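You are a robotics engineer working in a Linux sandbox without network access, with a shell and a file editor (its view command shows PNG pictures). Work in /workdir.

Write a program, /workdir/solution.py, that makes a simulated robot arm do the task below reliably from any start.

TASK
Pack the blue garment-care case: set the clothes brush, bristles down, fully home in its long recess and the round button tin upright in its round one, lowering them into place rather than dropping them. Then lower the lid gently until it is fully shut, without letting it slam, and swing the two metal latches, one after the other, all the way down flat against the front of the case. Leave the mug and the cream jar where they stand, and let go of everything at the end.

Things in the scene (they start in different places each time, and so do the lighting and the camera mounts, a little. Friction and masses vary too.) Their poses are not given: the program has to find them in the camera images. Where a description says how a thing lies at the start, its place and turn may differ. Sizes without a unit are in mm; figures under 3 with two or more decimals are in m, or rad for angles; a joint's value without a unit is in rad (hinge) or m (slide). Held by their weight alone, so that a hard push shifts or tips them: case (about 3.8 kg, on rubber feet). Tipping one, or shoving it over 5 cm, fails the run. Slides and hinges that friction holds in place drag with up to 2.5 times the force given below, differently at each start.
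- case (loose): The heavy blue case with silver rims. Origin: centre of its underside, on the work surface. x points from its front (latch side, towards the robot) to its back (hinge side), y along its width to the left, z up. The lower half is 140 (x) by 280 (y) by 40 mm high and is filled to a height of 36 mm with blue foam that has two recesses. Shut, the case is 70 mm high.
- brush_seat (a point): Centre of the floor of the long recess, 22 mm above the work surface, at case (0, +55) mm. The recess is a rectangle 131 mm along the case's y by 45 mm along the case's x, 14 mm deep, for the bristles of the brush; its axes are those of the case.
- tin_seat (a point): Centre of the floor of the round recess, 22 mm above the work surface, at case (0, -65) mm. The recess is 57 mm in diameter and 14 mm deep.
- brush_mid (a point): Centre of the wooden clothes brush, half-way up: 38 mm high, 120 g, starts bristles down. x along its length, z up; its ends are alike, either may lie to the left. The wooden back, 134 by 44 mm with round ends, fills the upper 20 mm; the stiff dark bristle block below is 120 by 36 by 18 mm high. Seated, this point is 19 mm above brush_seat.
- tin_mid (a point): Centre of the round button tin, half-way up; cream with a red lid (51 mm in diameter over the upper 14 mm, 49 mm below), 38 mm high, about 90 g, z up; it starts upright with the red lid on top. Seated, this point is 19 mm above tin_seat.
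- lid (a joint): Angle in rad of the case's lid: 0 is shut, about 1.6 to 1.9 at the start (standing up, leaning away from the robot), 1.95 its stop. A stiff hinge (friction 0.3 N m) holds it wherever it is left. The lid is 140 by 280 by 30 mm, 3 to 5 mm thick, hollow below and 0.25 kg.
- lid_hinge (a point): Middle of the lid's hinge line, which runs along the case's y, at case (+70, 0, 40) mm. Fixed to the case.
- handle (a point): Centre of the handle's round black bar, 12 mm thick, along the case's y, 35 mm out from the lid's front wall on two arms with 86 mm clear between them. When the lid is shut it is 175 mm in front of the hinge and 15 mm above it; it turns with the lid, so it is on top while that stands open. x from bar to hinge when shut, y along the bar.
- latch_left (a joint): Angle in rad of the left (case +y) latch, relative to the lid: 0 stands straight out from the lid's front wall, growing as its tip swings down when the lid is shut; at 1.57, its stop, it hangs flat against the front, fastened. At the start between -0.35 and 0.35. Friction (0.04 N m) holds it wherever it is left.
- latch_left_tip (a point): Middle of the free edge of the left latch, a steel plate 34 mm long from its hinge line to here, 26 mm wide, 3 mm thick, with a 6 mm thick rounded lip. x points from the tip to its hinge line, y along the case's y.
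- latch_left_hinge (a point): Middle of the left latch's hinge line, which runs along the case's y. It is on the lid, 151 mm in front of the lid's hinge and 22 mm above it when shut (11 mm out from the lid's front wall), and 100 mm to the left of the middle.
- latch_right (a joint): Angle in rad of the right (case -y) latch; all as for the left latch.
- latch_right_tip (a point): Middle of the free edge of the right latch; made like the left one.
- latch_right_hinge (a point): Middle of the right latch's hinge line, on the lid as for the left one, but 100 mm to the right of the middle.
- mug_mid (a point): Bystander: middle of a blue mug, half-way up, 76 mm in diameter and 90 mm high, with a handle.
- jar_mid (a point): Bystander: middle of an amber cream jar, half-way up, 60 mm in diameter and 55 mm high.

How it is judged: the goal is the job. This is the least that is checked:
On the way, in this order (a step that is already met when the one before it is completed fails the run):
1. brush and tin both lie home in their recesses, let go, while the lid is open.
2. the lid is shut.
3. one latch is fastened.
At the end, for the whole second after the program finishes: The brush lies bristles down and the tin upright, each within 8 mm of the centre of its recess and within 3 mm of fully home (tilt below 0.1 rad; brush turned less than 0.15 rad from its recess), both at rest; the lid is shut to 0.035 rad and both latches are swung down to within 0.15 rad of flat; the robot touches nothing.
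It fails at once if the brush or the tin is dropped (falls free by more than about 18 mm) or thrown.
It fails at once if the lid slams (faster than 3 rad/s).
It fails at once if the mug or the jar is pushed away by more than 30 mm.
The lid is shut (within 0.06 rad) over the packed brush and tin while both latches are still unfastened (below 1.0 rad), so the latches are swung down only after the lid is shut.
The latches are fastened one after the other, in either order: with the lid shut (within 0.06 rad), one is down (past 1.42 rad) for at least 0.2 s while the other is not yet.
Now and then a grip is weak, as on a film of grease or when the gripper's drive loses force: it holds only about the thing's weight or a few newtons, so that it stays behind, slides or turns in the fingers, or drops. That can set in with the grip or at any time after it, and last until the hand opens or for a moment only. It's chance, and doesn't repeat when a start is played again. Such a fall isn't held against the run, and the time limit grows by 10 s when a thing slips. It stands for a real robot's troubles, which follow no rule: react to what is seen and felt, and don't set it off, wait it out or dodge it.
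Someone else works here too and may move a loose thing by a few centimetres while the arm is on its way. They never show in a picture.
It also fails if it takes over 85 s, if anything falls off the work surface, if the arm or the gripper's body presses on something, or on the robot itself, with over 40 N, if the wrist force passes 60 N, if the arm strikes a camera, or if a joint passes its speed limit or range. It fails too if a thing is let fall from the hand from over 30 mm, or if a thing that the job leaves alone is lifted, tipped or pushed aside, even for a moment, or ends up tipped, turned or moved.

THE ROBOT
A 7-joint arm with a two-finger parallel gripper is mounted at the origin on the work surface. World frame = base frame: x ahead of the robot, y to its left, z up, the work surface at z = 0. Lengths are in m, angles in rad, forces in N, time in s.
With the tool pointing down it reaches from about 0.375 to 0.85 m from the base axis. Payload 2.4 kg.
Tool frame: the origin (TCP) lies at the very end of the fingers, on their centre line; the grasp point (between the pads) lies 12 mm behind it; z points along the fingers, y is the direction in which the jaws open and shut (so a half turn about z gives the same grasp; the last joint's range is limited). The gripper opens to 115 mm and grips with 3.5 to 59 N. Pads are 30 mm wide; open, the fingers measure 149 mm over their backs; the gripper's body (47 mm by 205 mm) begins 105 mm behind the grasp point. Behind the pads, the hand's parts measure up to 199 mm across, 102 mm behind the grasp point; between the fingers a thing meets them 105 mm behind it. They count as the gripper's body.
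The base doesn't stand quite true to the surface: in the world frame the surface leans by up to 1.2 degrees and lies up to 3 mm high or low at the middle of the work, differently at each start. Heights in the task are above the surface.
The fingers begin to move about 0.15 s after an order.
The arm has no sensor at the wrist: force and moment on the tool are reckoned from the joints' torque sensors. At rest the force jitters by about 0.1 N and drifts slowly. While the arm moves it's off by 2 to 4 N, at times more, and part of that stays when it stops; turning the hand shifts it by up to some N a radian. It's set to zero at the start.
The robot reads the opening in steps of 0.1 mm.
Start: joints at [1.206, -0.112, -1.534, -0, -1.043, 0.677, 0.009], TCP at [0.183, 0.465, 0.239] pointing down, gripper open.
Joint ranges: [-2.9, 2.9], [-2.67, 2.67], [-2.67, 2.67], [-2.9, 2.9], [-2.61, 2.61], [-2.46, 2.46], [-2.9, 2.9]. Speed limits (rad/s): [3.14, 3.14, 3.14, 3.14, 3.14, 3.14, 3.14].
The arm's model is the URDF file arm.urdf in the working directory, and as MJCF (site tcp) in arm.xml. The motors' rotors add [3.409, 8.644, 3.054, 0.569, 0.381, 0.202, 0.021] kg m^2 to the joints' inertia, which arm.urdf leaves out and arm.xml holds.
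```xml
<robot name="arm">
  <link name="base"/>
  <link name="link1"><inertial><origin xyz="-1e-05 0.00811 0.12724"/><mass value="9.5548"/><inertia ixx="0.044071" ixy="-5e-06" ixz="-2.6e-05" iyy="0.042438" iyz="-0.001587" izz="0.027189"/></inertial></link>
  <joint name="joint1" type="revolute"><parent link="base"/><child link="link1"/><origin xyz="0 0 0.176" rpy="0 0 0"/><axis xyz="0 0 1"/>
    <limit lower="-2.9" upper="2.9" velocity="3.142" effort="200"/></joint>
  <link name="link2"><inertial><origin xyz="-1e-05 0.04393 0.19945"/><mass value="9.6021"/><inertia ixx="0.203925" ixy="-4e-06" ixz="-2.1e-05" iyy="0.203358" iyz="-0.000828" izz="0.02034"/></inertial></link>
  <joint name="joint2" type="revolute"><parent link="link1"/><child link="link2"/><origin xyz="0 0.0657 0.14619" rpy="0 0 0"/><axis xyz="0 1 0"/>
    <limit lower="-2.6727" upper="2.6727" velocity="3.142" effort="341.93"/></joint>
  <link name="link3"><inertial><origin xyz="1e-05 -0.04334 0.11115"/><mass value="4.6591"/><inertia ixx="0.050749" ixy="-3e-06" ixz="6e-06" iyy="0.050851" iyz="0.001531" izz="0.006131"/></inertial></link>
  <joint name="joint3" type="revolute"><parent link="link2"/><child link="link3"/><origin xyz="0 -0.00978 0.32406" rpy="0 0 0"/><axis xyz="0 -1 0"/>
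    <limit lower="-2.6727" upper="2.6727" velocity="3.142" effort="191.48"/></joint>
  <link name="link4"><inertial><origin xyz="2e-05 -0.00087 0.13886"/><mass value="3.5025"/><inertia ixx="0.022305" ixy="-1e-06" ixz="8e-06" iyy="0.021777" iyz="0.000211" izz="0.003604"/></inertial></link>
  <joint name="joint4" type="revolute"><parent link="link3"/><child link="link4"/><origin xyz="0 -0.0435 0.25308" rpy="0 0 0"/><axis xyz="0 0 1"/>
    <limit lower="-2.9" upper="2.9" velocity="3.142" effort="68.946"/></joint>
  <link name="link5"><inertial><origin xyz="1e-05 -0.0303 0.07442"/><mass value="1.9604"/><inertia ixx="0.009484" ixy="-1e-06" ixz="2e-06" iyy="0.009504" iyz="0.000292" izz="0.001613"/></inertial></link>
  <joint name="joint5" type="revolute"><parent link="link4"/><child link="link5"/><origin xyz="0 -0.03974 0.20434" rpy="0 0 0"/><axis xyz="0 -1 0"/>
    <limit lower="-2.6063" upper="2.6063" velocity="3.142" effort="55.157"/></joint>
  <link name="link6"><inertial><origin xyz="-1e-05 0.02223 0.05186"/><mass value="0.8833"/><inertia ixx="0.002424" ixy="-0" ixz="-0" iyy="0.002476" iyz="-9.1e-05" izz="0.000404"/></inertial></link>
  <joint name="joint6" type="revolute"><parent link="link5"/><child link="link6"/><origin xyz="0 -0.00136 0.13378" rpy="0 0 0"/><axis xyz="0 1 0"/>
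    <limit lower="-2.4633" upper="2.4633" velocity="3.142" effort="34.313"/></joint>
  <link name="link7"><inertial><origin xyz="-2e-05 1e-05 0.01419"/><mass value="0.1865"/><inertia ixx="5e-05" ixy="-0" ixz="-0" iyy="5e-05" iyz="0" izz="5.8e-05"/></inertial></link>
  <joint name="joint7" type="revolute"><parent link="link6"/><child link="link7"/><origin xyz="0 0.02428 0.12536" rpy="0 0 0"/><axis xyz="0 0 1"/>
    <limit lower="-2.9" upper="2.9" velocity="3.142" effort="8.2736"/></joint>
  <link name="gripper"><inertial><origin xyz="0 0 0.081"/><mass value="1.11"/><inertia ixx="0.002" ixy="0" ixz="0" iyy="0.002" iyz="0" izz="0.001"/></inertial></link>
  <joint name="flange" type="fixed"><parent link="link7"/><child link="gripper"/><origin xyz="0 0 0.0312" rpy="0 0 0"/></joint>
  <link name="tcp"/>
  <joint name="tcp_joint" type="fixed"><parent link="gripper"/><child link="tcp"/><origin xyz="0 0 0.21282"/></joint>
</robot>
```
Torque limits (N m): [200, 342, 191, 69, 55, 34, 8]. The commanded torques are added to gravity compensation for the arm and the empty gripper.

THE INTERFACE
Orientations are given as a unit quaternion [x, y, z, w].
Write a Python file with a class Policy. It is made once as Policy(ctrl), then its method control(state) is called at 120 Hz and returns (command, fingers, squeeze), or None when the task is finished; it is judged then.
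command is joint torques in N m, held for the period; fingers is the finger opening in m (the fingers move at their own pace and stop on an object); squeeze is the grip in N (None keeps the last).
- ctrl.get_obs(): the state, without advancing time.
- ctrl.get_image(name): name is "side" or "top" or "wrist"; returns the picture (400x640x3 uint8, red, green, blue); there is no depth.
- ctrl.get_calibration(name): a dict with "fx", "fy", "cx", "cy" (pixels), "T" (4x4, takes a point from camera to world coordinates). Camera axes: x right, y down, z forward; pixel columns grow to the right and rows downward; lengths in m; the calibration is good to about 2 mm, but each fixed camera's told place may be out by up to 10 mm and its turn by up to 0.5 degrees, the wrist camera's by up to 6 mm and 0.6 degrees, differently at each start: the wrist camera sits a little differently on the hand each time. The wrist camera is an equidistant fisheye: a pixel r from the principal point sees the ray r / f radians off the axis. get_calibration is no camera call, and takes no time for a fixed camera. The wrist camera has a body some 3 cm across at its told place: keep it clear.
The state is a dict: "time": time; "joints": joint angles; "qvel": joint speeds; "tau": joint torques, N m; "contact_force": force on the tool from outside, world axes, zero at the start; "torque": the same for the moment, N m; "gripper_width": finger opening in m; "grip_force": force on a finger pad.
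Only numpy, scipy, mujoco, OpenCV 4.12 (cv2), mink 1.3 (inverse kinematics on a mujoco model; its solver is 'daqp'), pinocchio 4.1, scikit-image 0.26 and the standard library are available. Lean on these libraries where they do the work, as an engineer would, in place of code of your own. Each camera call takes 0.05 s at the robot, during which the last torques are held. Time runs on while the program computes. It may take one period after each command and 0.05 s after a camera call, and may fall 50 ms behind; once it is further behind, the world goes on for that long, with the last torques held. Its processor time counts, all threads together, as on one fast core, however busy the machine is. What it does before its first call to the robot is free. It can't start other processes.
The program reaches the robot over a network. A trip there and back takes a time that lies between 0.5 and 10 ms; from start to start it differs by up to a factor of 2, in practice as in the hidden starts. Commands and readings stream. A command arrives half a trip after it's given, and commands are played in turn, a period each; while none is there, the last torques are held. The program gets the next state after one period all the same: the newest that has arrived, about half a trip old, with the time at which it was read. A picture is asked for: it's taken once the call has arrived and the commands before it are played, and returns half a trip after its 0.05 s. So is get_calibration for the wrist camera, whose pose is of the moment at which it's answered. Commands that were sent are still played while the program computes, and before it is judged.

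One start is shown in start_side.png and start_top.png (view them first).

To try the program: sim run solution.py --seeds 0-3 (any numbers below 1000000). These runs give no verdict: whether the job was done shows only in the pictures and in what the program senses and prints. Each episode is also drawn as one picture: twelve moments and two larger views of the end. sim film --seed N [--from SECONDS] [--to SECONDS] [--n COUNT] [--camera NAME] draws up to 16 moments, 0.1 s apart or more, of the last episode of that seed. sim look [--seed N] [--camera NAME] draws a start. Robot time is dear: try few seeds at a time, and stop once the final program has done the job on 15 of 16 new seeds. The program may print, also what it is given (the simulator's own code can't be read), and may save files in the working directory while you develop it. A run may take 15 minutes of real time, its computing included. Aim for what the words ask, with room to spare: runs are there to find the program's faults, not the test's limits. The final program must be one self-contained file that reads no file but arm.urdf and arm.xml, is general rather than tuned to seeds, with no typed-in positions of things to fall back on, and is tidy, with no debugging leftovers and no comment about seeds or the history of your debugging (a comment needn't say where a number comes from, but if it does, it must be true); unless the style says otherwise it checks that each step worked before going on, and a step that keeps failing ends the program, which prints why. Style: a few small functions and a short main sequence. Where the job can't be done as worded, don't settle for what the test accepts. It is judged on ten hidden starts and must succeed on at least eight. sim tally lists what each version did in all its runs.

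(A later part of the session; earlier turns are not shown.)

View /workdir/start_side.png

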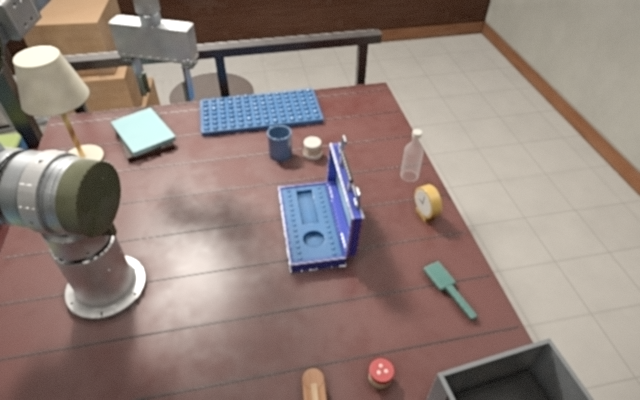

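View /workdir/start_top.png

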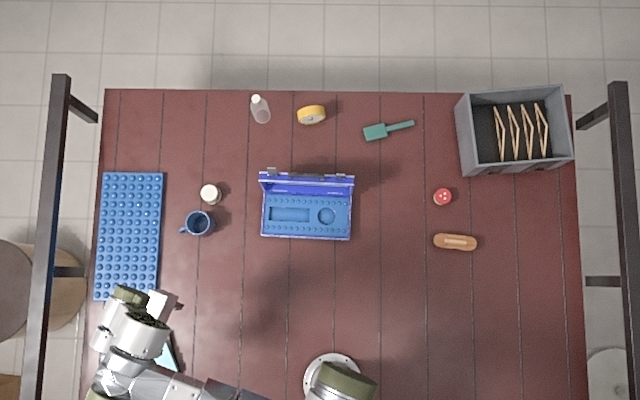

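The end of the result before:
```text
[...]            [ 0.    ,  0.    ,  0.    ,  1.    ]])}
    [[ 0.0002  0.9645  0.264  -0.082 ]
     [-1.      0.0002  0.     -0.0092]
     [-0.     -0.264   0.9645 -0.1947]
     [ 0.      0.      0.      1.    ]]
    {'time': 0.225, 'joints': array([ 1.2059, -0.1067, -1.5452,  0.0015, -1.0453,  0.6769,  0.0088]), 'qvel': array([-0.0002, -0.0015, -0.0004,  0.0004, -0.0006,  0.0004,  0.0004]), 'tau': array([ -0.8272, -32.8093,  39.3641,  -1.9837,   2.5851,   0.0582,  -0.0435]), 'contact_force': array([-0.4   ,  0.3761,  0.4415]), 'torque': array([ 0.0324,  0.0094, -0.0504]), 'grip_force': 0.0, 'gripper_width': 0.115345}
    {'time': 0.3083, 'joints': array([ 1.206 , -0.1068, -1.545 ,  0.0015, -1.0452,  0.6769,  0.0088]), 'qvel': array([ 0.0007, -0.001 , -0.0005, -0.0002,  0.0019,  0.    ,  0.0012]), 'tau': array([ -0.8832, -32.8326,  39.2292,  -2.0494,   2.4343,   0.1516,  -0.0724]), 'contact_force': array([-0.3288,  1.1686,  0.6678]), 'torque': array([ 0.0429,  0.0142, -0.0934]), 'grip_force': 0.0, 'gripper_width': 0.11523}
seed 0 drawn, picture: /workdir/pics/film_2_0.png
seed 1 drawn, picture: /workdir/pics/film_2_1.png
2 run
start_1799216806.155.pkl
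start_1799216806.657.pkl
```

```bash
cd /workdir; cat > dev/a.py <<'E'
import cv2,numpy as np,pickle,glob
ims=[cv2.imread(f'pics/look_{i}.png') for i in range(7,13)]+[cv2.imread('start_top.png')]
cv2.imwrite('m.png',np.vstack([np.hstack([cv2.resize(i[135:275,190:490],None,fx=3,fy=3,interpolation=cv2.INTER_CUBIC) for i in ims[k:k+2]]) for k in (0,2,5)]))
for f in sorted(glob.glob('data/start*')):
    D=pickle.load(open(f,'rb')); im,k=D['top']
    def w(u,v,z):
        T=k['T'];d=T[:3,:3]@[(u-k['cx'])/k['fx'],(v-k['cy'])/k['fy'],1];return (T[:3,3]+d*(z-T[2,3])/d[2]).round(3)
    print([w(*p,.036) for p in [(307,215),(278,220),(443,197),(455,242),(415,185),(415,246),(385,140),(237,128),(305,116),(460,165)]])
    hsv=cv2.cvtColor(im,cv2.COLOR_RGB2HSV)
    print([hsv[v,u] for u,v in [(307,215),(305,180),(443,202),(440,242),(455,242),(400,250),(130,230),(197,222)]])
E
python dev/a.py
```

View /workdir/m.png

```text
[array([0.52 , 0.095, 0.036]), array([0.505, 0.189, 0.036]), array([ 0.569, -0.346,  0.036]), array([ 0.423, -0.376,  0.036]), array([ 0.61 , -0.257,  0.036]), array([ 0.413, -0.248,  0.036]), array([ 0.763, -0.166,  0.036]), array([0.814, 0.322, 0.036]), array([0.85 , 0.097, 0.036]), array([ 0.674, -0.407,  0.036])]
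[array([106, 113, 149], dtype=uint8), array([114, 108,  97], dtype=uint8), array([  3,  80, 137], dtype=uint8), array([  3,  84, 134], dtype=uint8), array([  3,  84, 134], dtype=uint8), array([  3,  81, 135], dtype=uint8), array([106, 133, 171], dtype=uint8), array([107,  75, 129], dtype=uint8)]
[array([0.528, 0.072, 0.036]), array([0.513, 0.164, 0.036]), array([ 0.581, -0.364,  0.036]), array([ 0.437, -0.395,  0.036]), array([ 0.621, -0.276,  0.036]), array([ 0.425, -0.268,  0.036]), array([ 0.771, -0.184,  0.036]), array([0.818, 0.3  , 0.036]), array([0.856, 0.076, 0.036]), array([ 0.685, -0.424,  0.036])]
[array([106, 116, 213], dtype=uint8), array([116, 161, 214], dtype=uint8), array([  2,  76, 138], dtype=uint8), array([  2,  74, 137], dtype=uint8), array([  2,  82, 128], dtype=uint8), array([  2,  68, 147], dtype=uint8), array([107, 105, 234], dtype=uint8), array([  2,  65, 172], dtype=uint8)]
```

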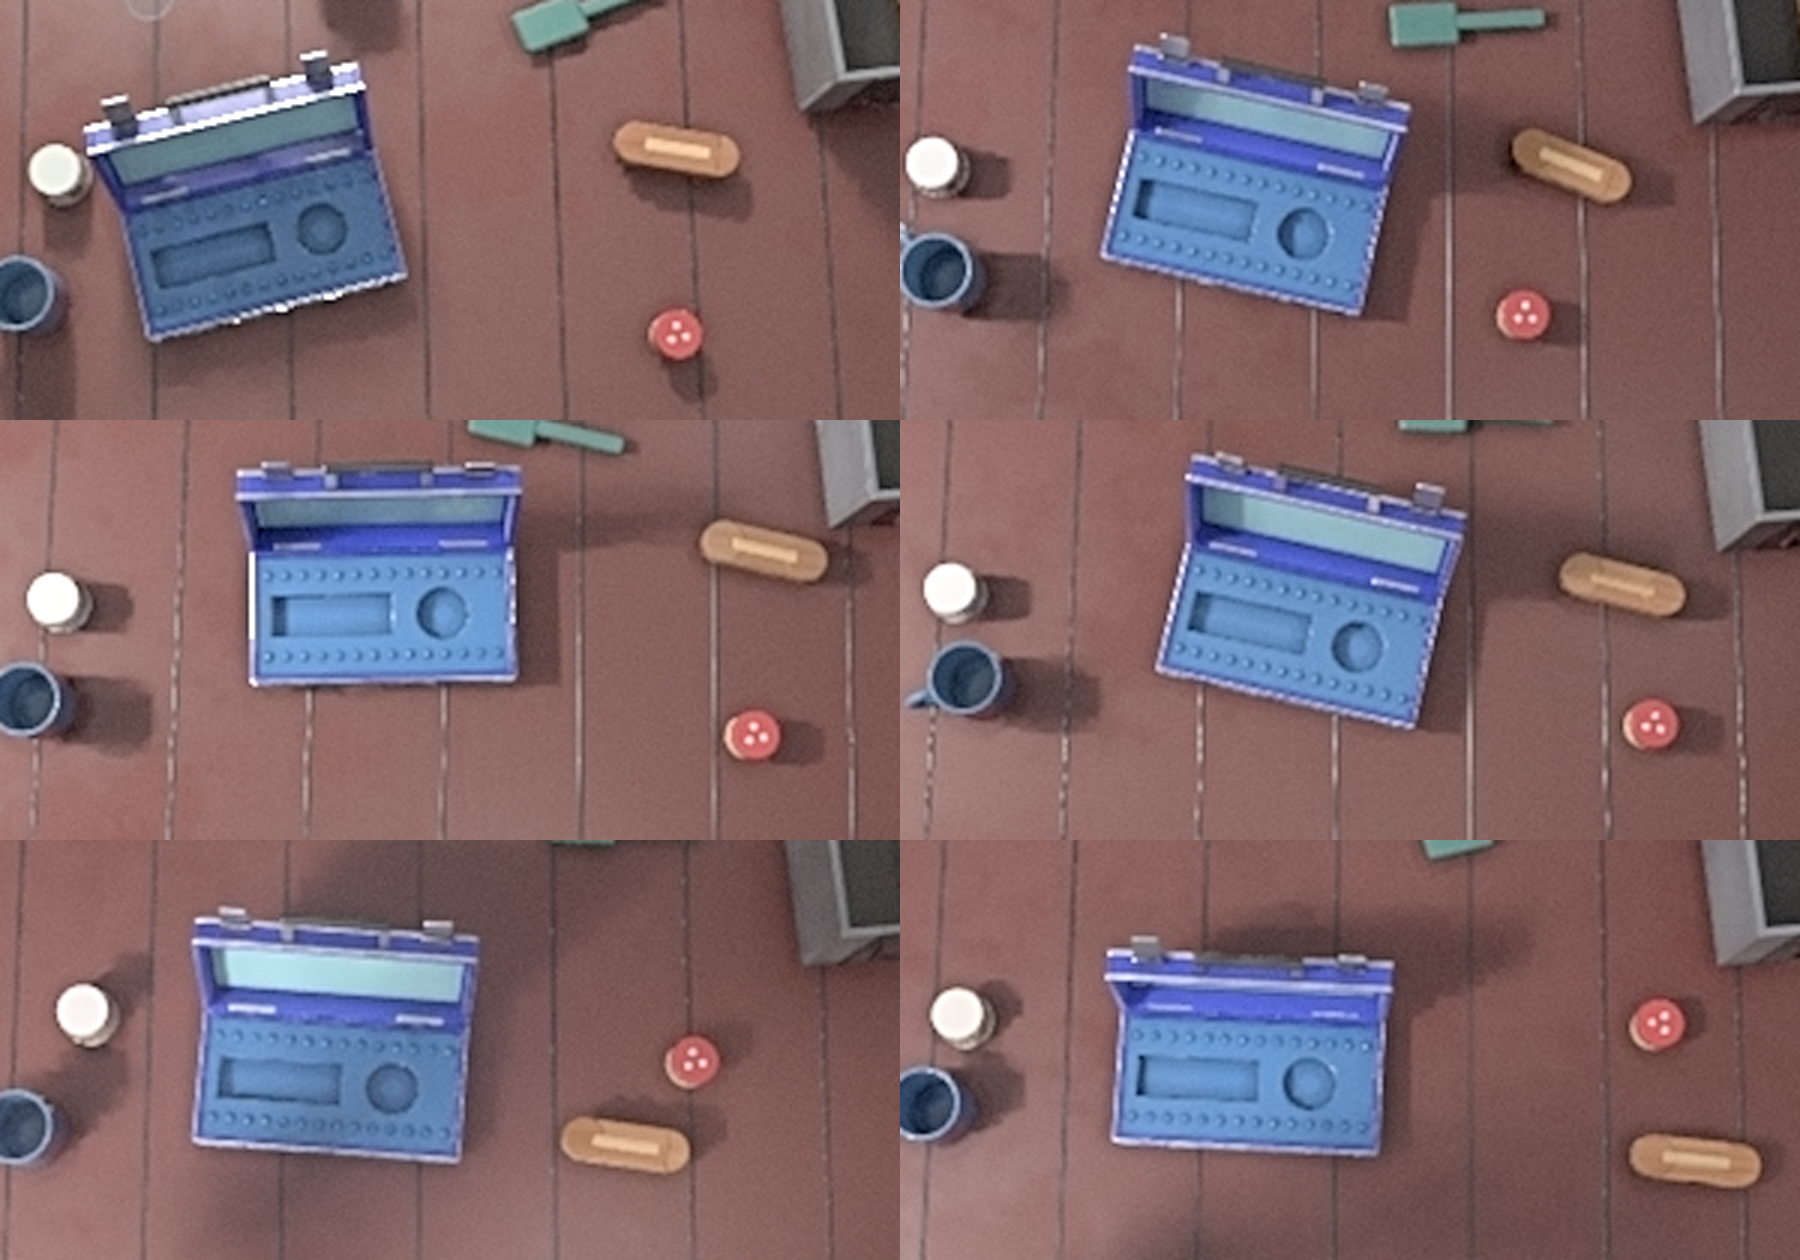

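```bash
cd /workdir; cat > dev/core.py <<'E'
import cv2
import mink
import mujoco
import numpy as np
from scipy.spatial.transform import Rotation

cv2.setNumThreads(1)
DT = 1 / 120


def pose(position=(0, 0, 0), rotvec=(0, 0, 0)):
    T = np.eye(4)
    T[:3, :3] = cv2.Rodrigues(np.array(rotvec, float))[0]
    T[:3, 3] = position
    return T


def apply(T, points):
    return np.asarray(points) @ T[:3, :3].T + T[:3, 3]


def yaw_of(T):
    return np.arctan2(T[1, 0], T[0, 0])


def hand(position, side=0.0, lean=0.0):
    """Tool pointing down, its camera towards the heading `side`, tip leaning towards +x."""
    return pose(position, (0, -lean, 0)) @ pose(rotvec=(0, 0, side)) @ pose(rotvec=(0, np.pi, 0))


class Arm:
    OMEGA = np.array([24, 24, 24, 30, 30, 34, 45.0])
    POSTURE = np.array([0, -0.1, -1.5, 0, -1.05, 0.7, 0])

    def __init__(self):
        self.model = mujoco.MjModel.from_xml_path("arm.xml")
        self.data = mujoco.MjData(self.model)
        self.ik = mink.Configuration(self.model)
        self.reach = mink.FrameTask("tcp", "site", position_cost=1.0, orientation_cost=0.3)
        self.rest = mink.PostureTask(self.model, cost=[0, 2e-3, 2e-3, 0, 2e-3, 2e-3, 0], gain=0.02)
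        self.rest.set_target(self.POSTURE)
        self.limits = [mink.ConfigurationLimit(self.model, min_distance_from_limits=0.05)]
        self.mass = np.zeros((7, 7))
        self.bias = np.zeros(7)
        self.fingers, self.squeeze = 0.115, 20.0

    def start(self, state):
        self.state = state
        self.q = np.array(state["joints"])
        self.qd = np.zeros(7)
        self.qdd = np.zeros(7)
        self.ik.update(self.q)
        self.goal = self.tcp()

    def tcp(self, joints=None):
        self.data.qpos[:] = self.state["joints"] if joints is None else joints
        mujoco.mj_kinematics(self.model, self.data)
        T = pose(self.data.site_xpos[0])
        T[:3, :3] = self.data.site_xmat[0].reshape(3, 3)
        return T

    def aim(self, T):
        self.goal = T
        self.reach.set_target(mink.SE3.from_matrix(T))
        v = mink.solve_ik(self.ik, [self.reach, self.rest], DT, "daqp", damping=1e-8, limits=self.limits)
        v /= max(1.0, np.abs(v).max() / 2.6)
        self.ik.integrate_inplace(v, DT)
        self.qdd = np.clip((v - self.qd) / DT, -20, 20)
        self.q, self.qd = self.ik.q.copy(), v

    def torques(self):
        m, d, w = self.model, self.data, self.OMEGA
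        error = self.q - 2 * DT * self.qd - self.state["joints"]
        d.qpos[:], d.qvel[:] = self.state["joints"], self.qd
        d.qacc[:] = 0
        mujoco.mj_fwdPosition(m, d)
        pull, push = np.zeros(7), np.zeros(7)
        mujoco.mj_mulM(m, d, pull, w**2 * error)
        mujoco.mj_mulM(m, d, push, self.qdd + 1.6 * w * (self.qd - 1.5 * DT * self.qdd - self.state["qvel"]))
        self.bias = np.clip(self.bias + 5 * DT * pull, -BIAS, BIAS)
        return pull + push + self.bias

    def wait(self, seconds):
        for _ in range(round(seconds / DT)):
            self.qd, self.qdd = np.zeros(7), np.zeros(7)
            yield

    def follow(self, path, seconds):
        n = max(2, round(seconds / DT))
        for s in np.arange(1, n + 1) / n:
            self.aim(path(s**3 * (10 - 15 * s + 6 * s * s)))
            yield

    def move(self, T, speed=0.3):
        A = self.goal
        step = T[:3, 3] - A[:3, 3]
        turn = Rotation.from_matrix(T[:3, :3] @ A[:3, :3].T).as_rotvec()
        def path(s):
            P = pose(A[:3, 3] + s * step, s * turn)
            P[:3, :3] = P[:3, :3] @ A[:3, :3]
            return P
        length = np.linalg.norm(step)
        yield from self.follow(path, 0.3 + max(length / speed, np.linalg.norm(turn) / 1.2))

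BIAS = np.array([8, 12, 8, 3, 3, 2, 1.0])
E
cat > dev/ik.py <<'E'
import sys; sys.path.insert(0,'dev')
from core import *
import time
np.set_printoptions(precision=3,suppress=True,linewidth=150)
a=Arm(); a.start({'joints':np.array([1.206, -0.112, -1.534, -0, -1.043, 0.677, 0.009])})
print(a.goal, hand((0,0,0),1.2))
for p,s,l in [((.45,.1,.25),0,0),((.45,.1,.25),-1.57,0),((.45,.1,.25),-1.57,.35),((.45,.1,.25),-1.57,-.35),((.42,-.3,.02),-1.57,0),((.62,-.4,.02),-2.1,0),((.75,.1,.2),-1.57,0),((.38,.1,.04),-1.57,0),((.38,.1,.04),-1.57,0.4),((.33,.0,.04),-1.57,0.4),((.33,.0,.04),0,0.4),((.33,.0,.04),0,0.0)]:
    t=time.time();n=0;mx=0
    for _ in a.move(hand(p,s,l)): n+=1; mx=max(mx,abs(a.qd).max())
    print(p,s,l,a.q,np.abs(a.tcp(a.q)-a.goal).max().round(5),mx.round(2),a.qd,(time.time()-t)/n)
E
python dev/ik.py
```

```text
[[-0.365 -0.931 -0.     0.182]
 [-0.931  0.365 -0.     0.465]
 [ 0.    -0.    -1.     0.238]
 [ 0.     0.     0.     1.   ]] [[-0.362 -0.932  0.     0.   ]
 [-0.932  0.362  0.     0.   ]
 [-0.     0.    -1.     0.   ]
 [ 0.     0.     0.     1.   ]]
(0.45, 0.1, 0.25) 0 0 [ 0.228 -0.219 -1.6    0.    -1.099  0.662  0.228] 0.0 1.1 [-0.  0.  0.  0.  0.  0.  0.] 0.00011133488422165269
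(0.45, 0.1, 0.25) -1.57 0 [ 0.228 -0.219 -1.6    0.    -1.099  0.662  1.798] 0.0 1.83 [ 0. -0. -0. -0.  0.  0.  0.] 0.00010185291112395765
(0.45, 0.1, 0.25) -1.57 0.35 [ 0.355 -0.63  -1.952 -0.12  -1.12   0.37   1.915] 0.0 1.3 [ 0.001 -0.001 -0.001 -0.001 -0.    -0.001  0.001] 0.00010503177911462918
(0.45, 0.1, 0.25) -1.57 -0.35 [ 0.166  0.166 -1.264  0.064 -1.082  0.974  1.756] 0.0 1.69 [-0.    -0.002 -0.004  0.     0.009  0.008 -0.   ] 0.00010335445404052734
(0.42, -0.3, 0.02) -1.57 0 [-0.612  0.077 -1.789  0.    -0.863  0.412  0.958] 0.0 0.84 [-0.     0.001  0.001  0.    -0.002 -0.002 -0.   ] 9.926843427425057e-05
(0.62, -0.4, 0.02) -2.1 0 [-0.567  0.672 -1.084 -0.    -0.682  0.703  1.533] 0.0 1.26 [ 0.     0.002  0.003  0.    -0.006 -0.004  0.   ] 0.00010194587707519531
(0.75, 0.1, 0.2) -1.57 0 [ 0.138  0.63  -0.813 -0.    -0.705  0.993  1.708] 0.0 0.65 [ 0.    -0.005 -0.011  0.     0.019  0.014  0.   ] 0.00010148123198864506
(0.38, 0.1, 0.04) -1.57 0 [ 0.269 -0.309 -2.09   0.    -1.025  0.336  1.839] 0.0 1.42 [ 0.    -0.004 -0.004 -0.     0.008  0.008  0.   ] 9.891103366909898e-05
(0.38, 0.1, 0.04) -1.57 0.4 [ 0.518 -0.86  -2.503 -0.212 -1.166 -0.012  2.14 ] 0.0 1.66 [ 0.005  0.044  0.027 -0.004 -0.056 -0.073  0.01 ] 0.00010355836466739052
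(0.33, 0.0, 0.04) -1.57 0.4 [ 0.033 -1.15  -2.598 -0.013 -1.484 -0.189  1.604] 0.0 1.55 [-0.001  0.076  0.032  0.    -0.053 -0.096 -0.001] 0.00010408589869369695
(0.33, 0.0, 0.04) 0 0.4 [ 0.033 -1.128 -2.588 -0.014 -1.499 -0.218  0.035] 0.0 1.83 [ 0.  0.  0. -0. -0. -0. -0.] 0.00010794061453231258
(0.33, 0.0, 0.04) 0 0.0 [ 0.013 -0.496 -2.216  0.    -1.182  0.24   0.013] 0.0 1.9 [-0.    -0.059 -0.048  0.     0.116  0.129 -0.   ] 0.00010414499985544305
```

```bash
cd /workdir; cat > dev/probe1.py <<'E'
import pickle,time
np.set_printoptions(precision=4,suppress=True,linewidth=170)
def topxy(k,uv,z):
    T=k['T'];d=np.c_[(uv[:,0]-k['cx'])/k['fx'],(uv[:,1]-k['cy'])/k['fy'],np.ones(len(uv))]@T[:3,:3].T
    return T[:2,3]+d[:,:2]*((z-T[2,3])/d[:,2:])
def blob(mask,k,z,size):
    n,lab,st,_=cv2.connectedComponentsWithStats(cv2.morphologyEx(mask.astype(np.uint8),cv2.MORPH_OPEN,np.ones((3,3))))
    best=[]
    for i in range(1,n):
        if st[i,4]<50: continue
        v,u=np.nonzero(lab==i); c,wh,a=cv2.minAreaRect(topxy(k,np.c_[u,v],z).astype(np.float32))
        if wh[0]>wh[1]: wh=wh[::-1]; a+=90
        best.append((np.abs(np.log(np.array(wh)/size)).sum(),c,(np.radians(a)+np.pi/2)%np.pi-np.pi/2,wh))
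    best.sort(); print(best[:2]); return best[0][1:3]
class Policy:
    def __init__(s,ctrl):
        s.c=ctrl; s.a=Arm(); s.g=s.main(); s.a.start(ctrl.get_obs()); s.log=[]; s.views=[]
    def control(s,st):
        s.a.state=st
        try: next(s.g)
        except StopIteration:
            pickle.dump((s.views,s.log),open(f'data/probe_{time.time():.0f}.pkl','wb')); return None
        tau=s.a.torques()
        s.log.append((st,s.a.q.copy(),s.a.qd.copy(),tau,s.a.goal.copy(),s.a.tcp()))
        return tau,s.a.fingers,s.a.squeeze
    def shot(s,tag):
        yield from s.a.wait(.25)
        im=s.c.get_image('wrist'); k=s.c.get_calibration('wrist'); T=s.a.tcp()
        s.views.append((tag,im,k,T,s.a.state['gripper_width']))
        print(tag,s.a.state['time'],(T[:3,3]-s.a.goal[:3,3])*1e3,(np.linalg.inv(T)@k['T'])[:3,3],s.a.state['contact_force'])
    def main(s):
        a=s.a; im=s.c.get_image('top'); k=s.c.get_calibration('top'); s.views.append(('top',im,k,None,None))
        h,sa,v=cv2.split(cv2.cvtColor(im,cv2.COLOR_RGB2HSV))
        c,yaw=blob((h>98)&(h<111)&(sa>70),k,.036,(.13,.27))
        b,by=blob((h>8)&(h<22)&(sa>75),k,.036,(.044,.134))
        t,_=blob(((h<6)|(h>172))&(sa>120),k,.036,(.05,.05))
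        C=pose((*c,0),(0,0,yaw))
        yield from a.move(hand((.3,.3,.28),1.0))
        for tag,p,sd,l in [('c0',(-.08,0,.22),0,0),('c1',(-.05,-.05,.16),1.57,0),('c2',(-.05,.05,.16),-1.57,0),('c3',(-.05,.05,.12),-1.57,.3)]:
            yield from a.move(C@hand(p,sd,l)); yield from s.shot(tag)
        yield from a.move(C@hand((-.06,-.15,.15),-1.57))
        yield from a.move(hand((*b,.10),by-1.57)); yield from s.shot('b')
        yield from a.move(hand((*b,.05),by-1.57)); yield from s.shot('b2')
        yield from a.move(hand((*b,.10),by-1.57))
        yield from a.move(hand((*t,.10),-1.57)); yield from s.shot('t')
        a.fingers=0; yield from a.wait(1.2); yield from s.shot('closed')
        s.views.append(('side',s.c.get_image('side'),s.c.get_calibration('side'),a.tcp(),None))
E
cat dev/core.py dev/probe1.py > dev/run.py; sim run dev/run.py --seeds 1-2
```

```text
seed 1: stopped at 0.05 s: the program stopped with an error, or used up its computing time (0.05 s)
  peaks (forces smoothed over 0.04 s; joint_speed as a share of its limit): {'wrist_N': 0.47, 'joint_speed': 0.0}
  printed:
    Traceback (most recent call last):
      File "/workdir/dev/run.py", line 125, in control
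        try: next(s.g)
             ~~~~^^^^^
      File "/workdir/dev/run.py", line 141, in main
        t,_=blob(((h<6)|(h>172))&(sa>120),k,.036,(.05,.05))
            ~~~~^^^^^^^^^^^^^^^^^^^^^^^^^^^^^^^^^^^^^^^^^^^
      File "/workdir/dev/run.py", line 119, in blob
        best.sort(); print(best[:2]); return best[0][1:3]
                                             ~~~~^^^
    IndexError: list index out of range
    [(np.float64(0.03493199902842165), (0.5188367962837219, 0.19148992002010345), np.float64(0.21930039680755598), (0.12810978293418884, 0.2645781934261322)), (np.float64(0.8461457077372825), (0.4385242164134979, 0.6790982484817505), np.float64(1.5627759508560137), (0.19726021587848663, 0.41470953822135925))]
    [(np.float64(0.12107080455456835), (0.6118717193603516, -0.2572561800479889), np.float64(-0.20979171329348212), (0.04883619397878647, 0.1317690908908844)), (np.float64(0.4560546521479517), (0.8639339804649353, 0.10355018079280853), np.float64(0.18238449001471824), (0.053383968770504, 0.10303883999586105))]
    []
seed 2: stopped at 0.05 s: the program stopped with an error, or used up its computing time (0.05 s)
  peaks (forces smoothed over 0.04 s; joint_speed as a share of its limit): {'wrist_N': 0.5, 'joint_speed': 0.0}
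  printed:
    Traceback (most recent call last):
      File "/workdir/dev/run.py", line 125, in control
        try: next(s.g)
             ~~~~^^^^^
      File "/workdir/dev/run.py", line 141, in main
        t,_=blob(((h<6)|(h>172))&(sa>120),k,.036,(.05,.05))
            ~~~~^^^^^^^^^^^^^^^^^^^^^^^^^^^^^^^^^^^^^^^^^^^
      File "/workdir/dev/run.py", line 119, in blob
        best.sort(); print(best[:2]); return best[0][1:3]
                                             ~~~~^^^
    IndexError: list index out of range
    [(np.float64(0.020338065612633828), (0.5545881390571594, 0.08132964372634888), np.float64(-0.207272762376431), (0.12810997664928436, 0.26846733689308167)), (np.float64(0.8588045697564934), (0.4604247212409973, 0.6683732271194458), np.float64(1.5698541004012263), (0.19925108551979065, 0.4157961905002594))]
    [(np.float64(0.17521131534949605), (0.6206561326980591, -0.27417320013046265), np.float64(-0.37641651479397975), (0.05174335837364197, 0.1357676088809967)), (np.float64(0.4996391303886494), (0.8857370615005493, 0.08894683420658112), np.float64(0.261113806910779), (0.054688457399606705, 0.10105487704277039))]
    []
2 run
```

```bash
cd /workdir; cat > dev/a.py <<'E'
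import cv2,numpy as np
for i,(tu,tv),(bu,bv) in [(7,(415,246),(415,185)),(8,(398,240),(414,190)),(9,(441,240),(445,179)),(10,(440,236),(431,190)),(11,(414,201),(432,261)),(12,(420,209),(398,237))]:
    im=cv2.imread(f'pics/look_{i}.png'); hsv=cv2.cvtColor(im,cv2.COLOR_BGR2HSV)
    for nm,(u,v,r) in dict(tin=(tu,tv,5),brush=(bu,bv,5),tab=(400,300,40),foam=(290,212,6)).items():
        p=hsv[v-r:v+r+1,u-r:u+r+1].reshape(-1,3).astype(int); p[:,0]=(p[:,0]+30)%180-30
        print(nm,np.percentile(p,[10,50,90],axis=0).T.astype(int).tolist(),end=' ')
    print()
E
python dev/a.py
```

```text
tin [[0, 0, 1], [76, 120, 128], [191, 203, 255]] brush [[11, 13, 15], [82, 98, 111], [182, 197, 249]] tab [[2, 3, 3], [71, 76, 80], [125, 132, 137]] foam [[106, 107, 107], [107, 115, 129], [106, 130, 145]] 
tin [[-1, -1, 0], [78, 120, 128], [182, 193, 255]] brush [[12, 14, 15], [82, 98, 114], [157, 178, 216]] tab [[1, 2, 2], [58, 69, 77], [123, 129, 134]] foam [[106, 106, 106], [123, 127, 138], [176, 195, 205]] 
tin [[0, 0, 1], [78, 121, 127], [194, 207, 255]] brush [[12, 14, 15], [85, 97, 108], [168, 177, 230]] tab [[2, 2, 3], [56, 66, 76], [126, 139, 150]] foam [[106, 106, 107], [116, 121, 131], [196, 219, 224]] 
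tin [[0, 0, 1], [83, 122, 128], [183, 194, 255]] brush [[11, 13, 14], [88, 98, 106], [170, 180, 205]] tab [[2, 2, 3], [65, 74, 80], [121, 130, 137]] foam [[106, 106, 109], [115, 119, 132], [178, 207, 212]] 
tin [[-1, 0, 0], [80, 116, 122], [185, 200, 255]] brush [[12, 14, 15], [84, 94, 109], [153, 170, 201]] tab [[2, 2, 3], [73, 81, 85], [110, 118, 124]] foam [[106, 106, 106], [119, 126, 137], [162, 202, 205]] 
tin [[0, 0, 1], [81, 115, 122], [178, 188, 247]] brush [[12, 13, 14], [82, 97, 111], [184, 198, 235]] tab [[2, 2, 3], [58, 64, 70], [120, 147, 155]] foam [[107, 107, 107], [116, 119, 126], [169, 181, 195]]
```

```bash
cd /workdir; sed -i 's/(sa>120),k/(sa>100),k/; s/cv2.morphologyEx(mask.astype(np.uint8),cv2.MORPH_OPEN,np.ones((3,3)))/cv2.medianBlur(mask.astype(np.uint8),3)/' dev/probe1.py; cat dev/core.py dev/probe1.py > dev/run.py; sim run dev/run.py --seeds 1-2; ls data
```

```text
seed 1: ran (16.33 s, 0.07 s of it while the program computed)
  peaks (forces smoothed over 0.04 s; joint_speed as a share of its limit): {'wrist_N': 3.81, 'joint_speed': 0.68}
  printed:
    [(np.float64(0.03493199902842165), (0.5188367962837219, 0.19148992002010345), np.float64(0.21930039680755598), (0.12810978293418884, 0.2645781934261322)), (np.float64(0.8461457077372825), (0.4385242164134979, 0.6790982484817505), np.float64(1.5627759508560137), (0.19726021587848663, 0.41470953822135925))]
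    [(np.float64(0.13209737867752008), (0.6117478013038635, -0.2572467625141144), np.float64(-0.22211202912840733), (0.049381718039512634, 0.13177989423274994)), (np.float64(0.20792910656801306), (0.8135203123092651, -0.63545823097229), np.float64(-1.4020989201760452), (0.04203173518180847, 0.15759117901325226))]
    [(np.float64(0.3848452634308215), (0.4126650393009186, -0.25087180733680725), np.float64(1.5256909000444425), (0.05742143467068672, 0.0639737993478775)), (np.float64(1.068227114269706), (0.004076577723026276, 0.7873896956443787), np.float64(-1.5260348472992264), (0.027719786390662193, 0.0806705504655838))]
    c0 2.25 [ 0.1251 -0.135   0.1217] [-0.0817 -0.0092 -0.1937] [-2.324   0.6248  0.4901]
    c1 4.1583 [0.1858 0.1979 0.464 ] [-0.0819 -0.0091 -0.1938] [0.7642 3.5587 0.0023]
    c2 7.375 [ 0.0226 -0.0709  0.0357] [-0.0818 -0.0092 -0.1938] [-3.6644  3.8125  0.7612]
    c3 8.225 [1.0016 0.1399 0.3459] [-0.0818 -0.0093 -0.1937] [-4.2866  4.5566  0.6684]
    b 10.8667 [-0.2218  0.0423  0.0962] [-0.0819 -0.0091 -0.1939] [-2.8109  6.1599  0.4488]
    b2 11.6333 [ 0.1167 -0.1979  0.4148] [-0.0818 -0.0091 -0.1938] [-3.0721  5.1342  0.8246]
    t 13.3667 [ 0.4126  0.1959 -0.0677] [-0.0818 -0.0092 -0.1938] [-3.3207  5.1925  1.0621]
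    closed 14.8667 [ 0.1407  0.3556 -0.044 ] [-0.0818 -0.0092 -0.1938] [-3.2264  5.5378  0.7688]
seed 2: ran (16.45 s, 0.07 s of it while the program computed)
  peaks (forces smoothed over 0.04 s; joint_speed as a share of its limit): {'wrist_N': 3.92, 'joint_speed': 0.68}; upsets: ['brush was moved 19 mm at 10.2 s']
  printed:
    [(np.float64(0.020338065612633828), (0.5545881390571594, 0.08132964372634888), np.float64(-0.207272762376431), (0.12810997664928436, 0.26846733689308167)), (np.float64(0.8591873143508855), (0.46050429344177246, 0.6683732271194458), np.float64(1.5698541004012263), (0.19925108551979065, 0.4159553647041321))]
    [(np.float64(0.17521131534949605), (0.6206561326980591, -0.27417320013046265), np.float64(-0.37641651479397975), (0.05174335837364197, 0.1357676088809967)), (np.float64(0.33004695283595775), (0.8296278715133667, -0.6181352734565735), np.float64(-1.3082945469029954), (0.044925857335329056, 0.18255707621574402))]
    [(np.float64(0.5093852667392297), (0.4585365056991577, -0.22180134057998657), np.float64(-0.7141068057546267), (0.06148522347211838, 0.06766942143440247)), (np.float64(1.09810812784248), (-0.017770983278751373, 0.7715469598770142), np.float64(1.3194521099612349), (0.019613128155469894, 0.05880972743034363))]
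    c0 2.6 [ 0.2938 -0.065   0.0402] [-0.0818 -0.0092 -0.1937] [-1.5612 -0.3088  0.1162]
    c1 4.5083 [0.1875 0.1484 0.3909] [-0.0818 -0.0092 -0.1938] [0.7333 0.3777 2.1005]
    c2 7.725 [-0.0993 -0.2385 -0.0101] [-0.0818 -0.0092 -0.1938] [-2.6711  0.9057  0.3389]
    c3 8.575 [ 0.9278 -0.1506  0.2732] [-0.0819 -0.0092 -0.1938] [-1.3931  0.1329 -0.2801]
    b 11.075 [-0.013   0.5416  0.1521] [-0.0819 -0.0092 -0.1938] [-1.2184 -0.0745  0.2021]
    b2 11.8417 [ 0.4468 -0.1542  0.5961] [-0.0818 -0.0094 -0.1935] [-0.6335  0.7668  0.6951]
    t 13.475 [ 0.2383 -0.3201 -0.0191] [-0.0818 -0.0092 -0.1938] [-2.4113 -0.1188  0.788 ]
    closed 14.975 [ 0.0495  0.1241 -0.0355] [-0.0818 -0.0093 -0.1938] [-1.6815 -0.1098  0.734 ]
seed 1 drawn, picture: /workdir/pics/film_6_1.png
seed 2 drawn, picture: /workdir/pics/film_6_2.png
2 run
probe_1799216969.pkl
start_1799216806.155.pkl
start_1799216806.657.pkl
```

```bash
cd /workdir; cat > dev/a.py <<'E'
import cv2,numpy as np,pickle,glob
V,L=pickle.load(open(glob.glob('data/probe*')[0],'rb'))
ims=[v[1][...,::-1] for v in V[1:9]]
cv2.imwrite('m.png',np.vstack([np.hstack([cv2.resize(i,None,fx=1.5,fy=1.5,interpolation=cv2.INTER_CUBIC) for i in ims[k:k+2]]) for k in (0,2)]))
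cv2.imwrite('m2.png',np.vstack([np.hstack([cv2.resize(i,None,fx=1.5,fy=1.5,interpolation=cv2.INTER_CUBIC) for i in ims[k:k+2]]) for k in (4,6)]))
import matplotlib; matplotlib.use('Agg'); import matplotlib.pyplot as P
t=[l[0]['time'] for l in L]
f,ax=P.subplots(4,figsize=(16,12))
ax[0].plot(t,[(l[5][:3,3]-l[4][:3,3])*1e3 for l in L]);ax[0].set_ylim(-5,5);ax[1].plot(t,[l[0]['contact_force'] for l in L]);ax[2].plot(t,[l[3] for l in L]);ax[3].plot(t,[l[0]['gripper_width'] for l in L])
P.tight_layout();P.savefig('m3.png')
E
python dev/a.py
```

View /workdir/m.png

View /workdir/m2.png

```text
Traceback (most recent call last):
  File "/workdir/dev/a.py", line 6, in <module>
    import matplotlib; matplotlib.use('Agg'); import matplotlib.pyplot as P
    ^^^^^^^^^^^^^^^^^
ModuleNotFoundError: No module named 'matplotlib'
```

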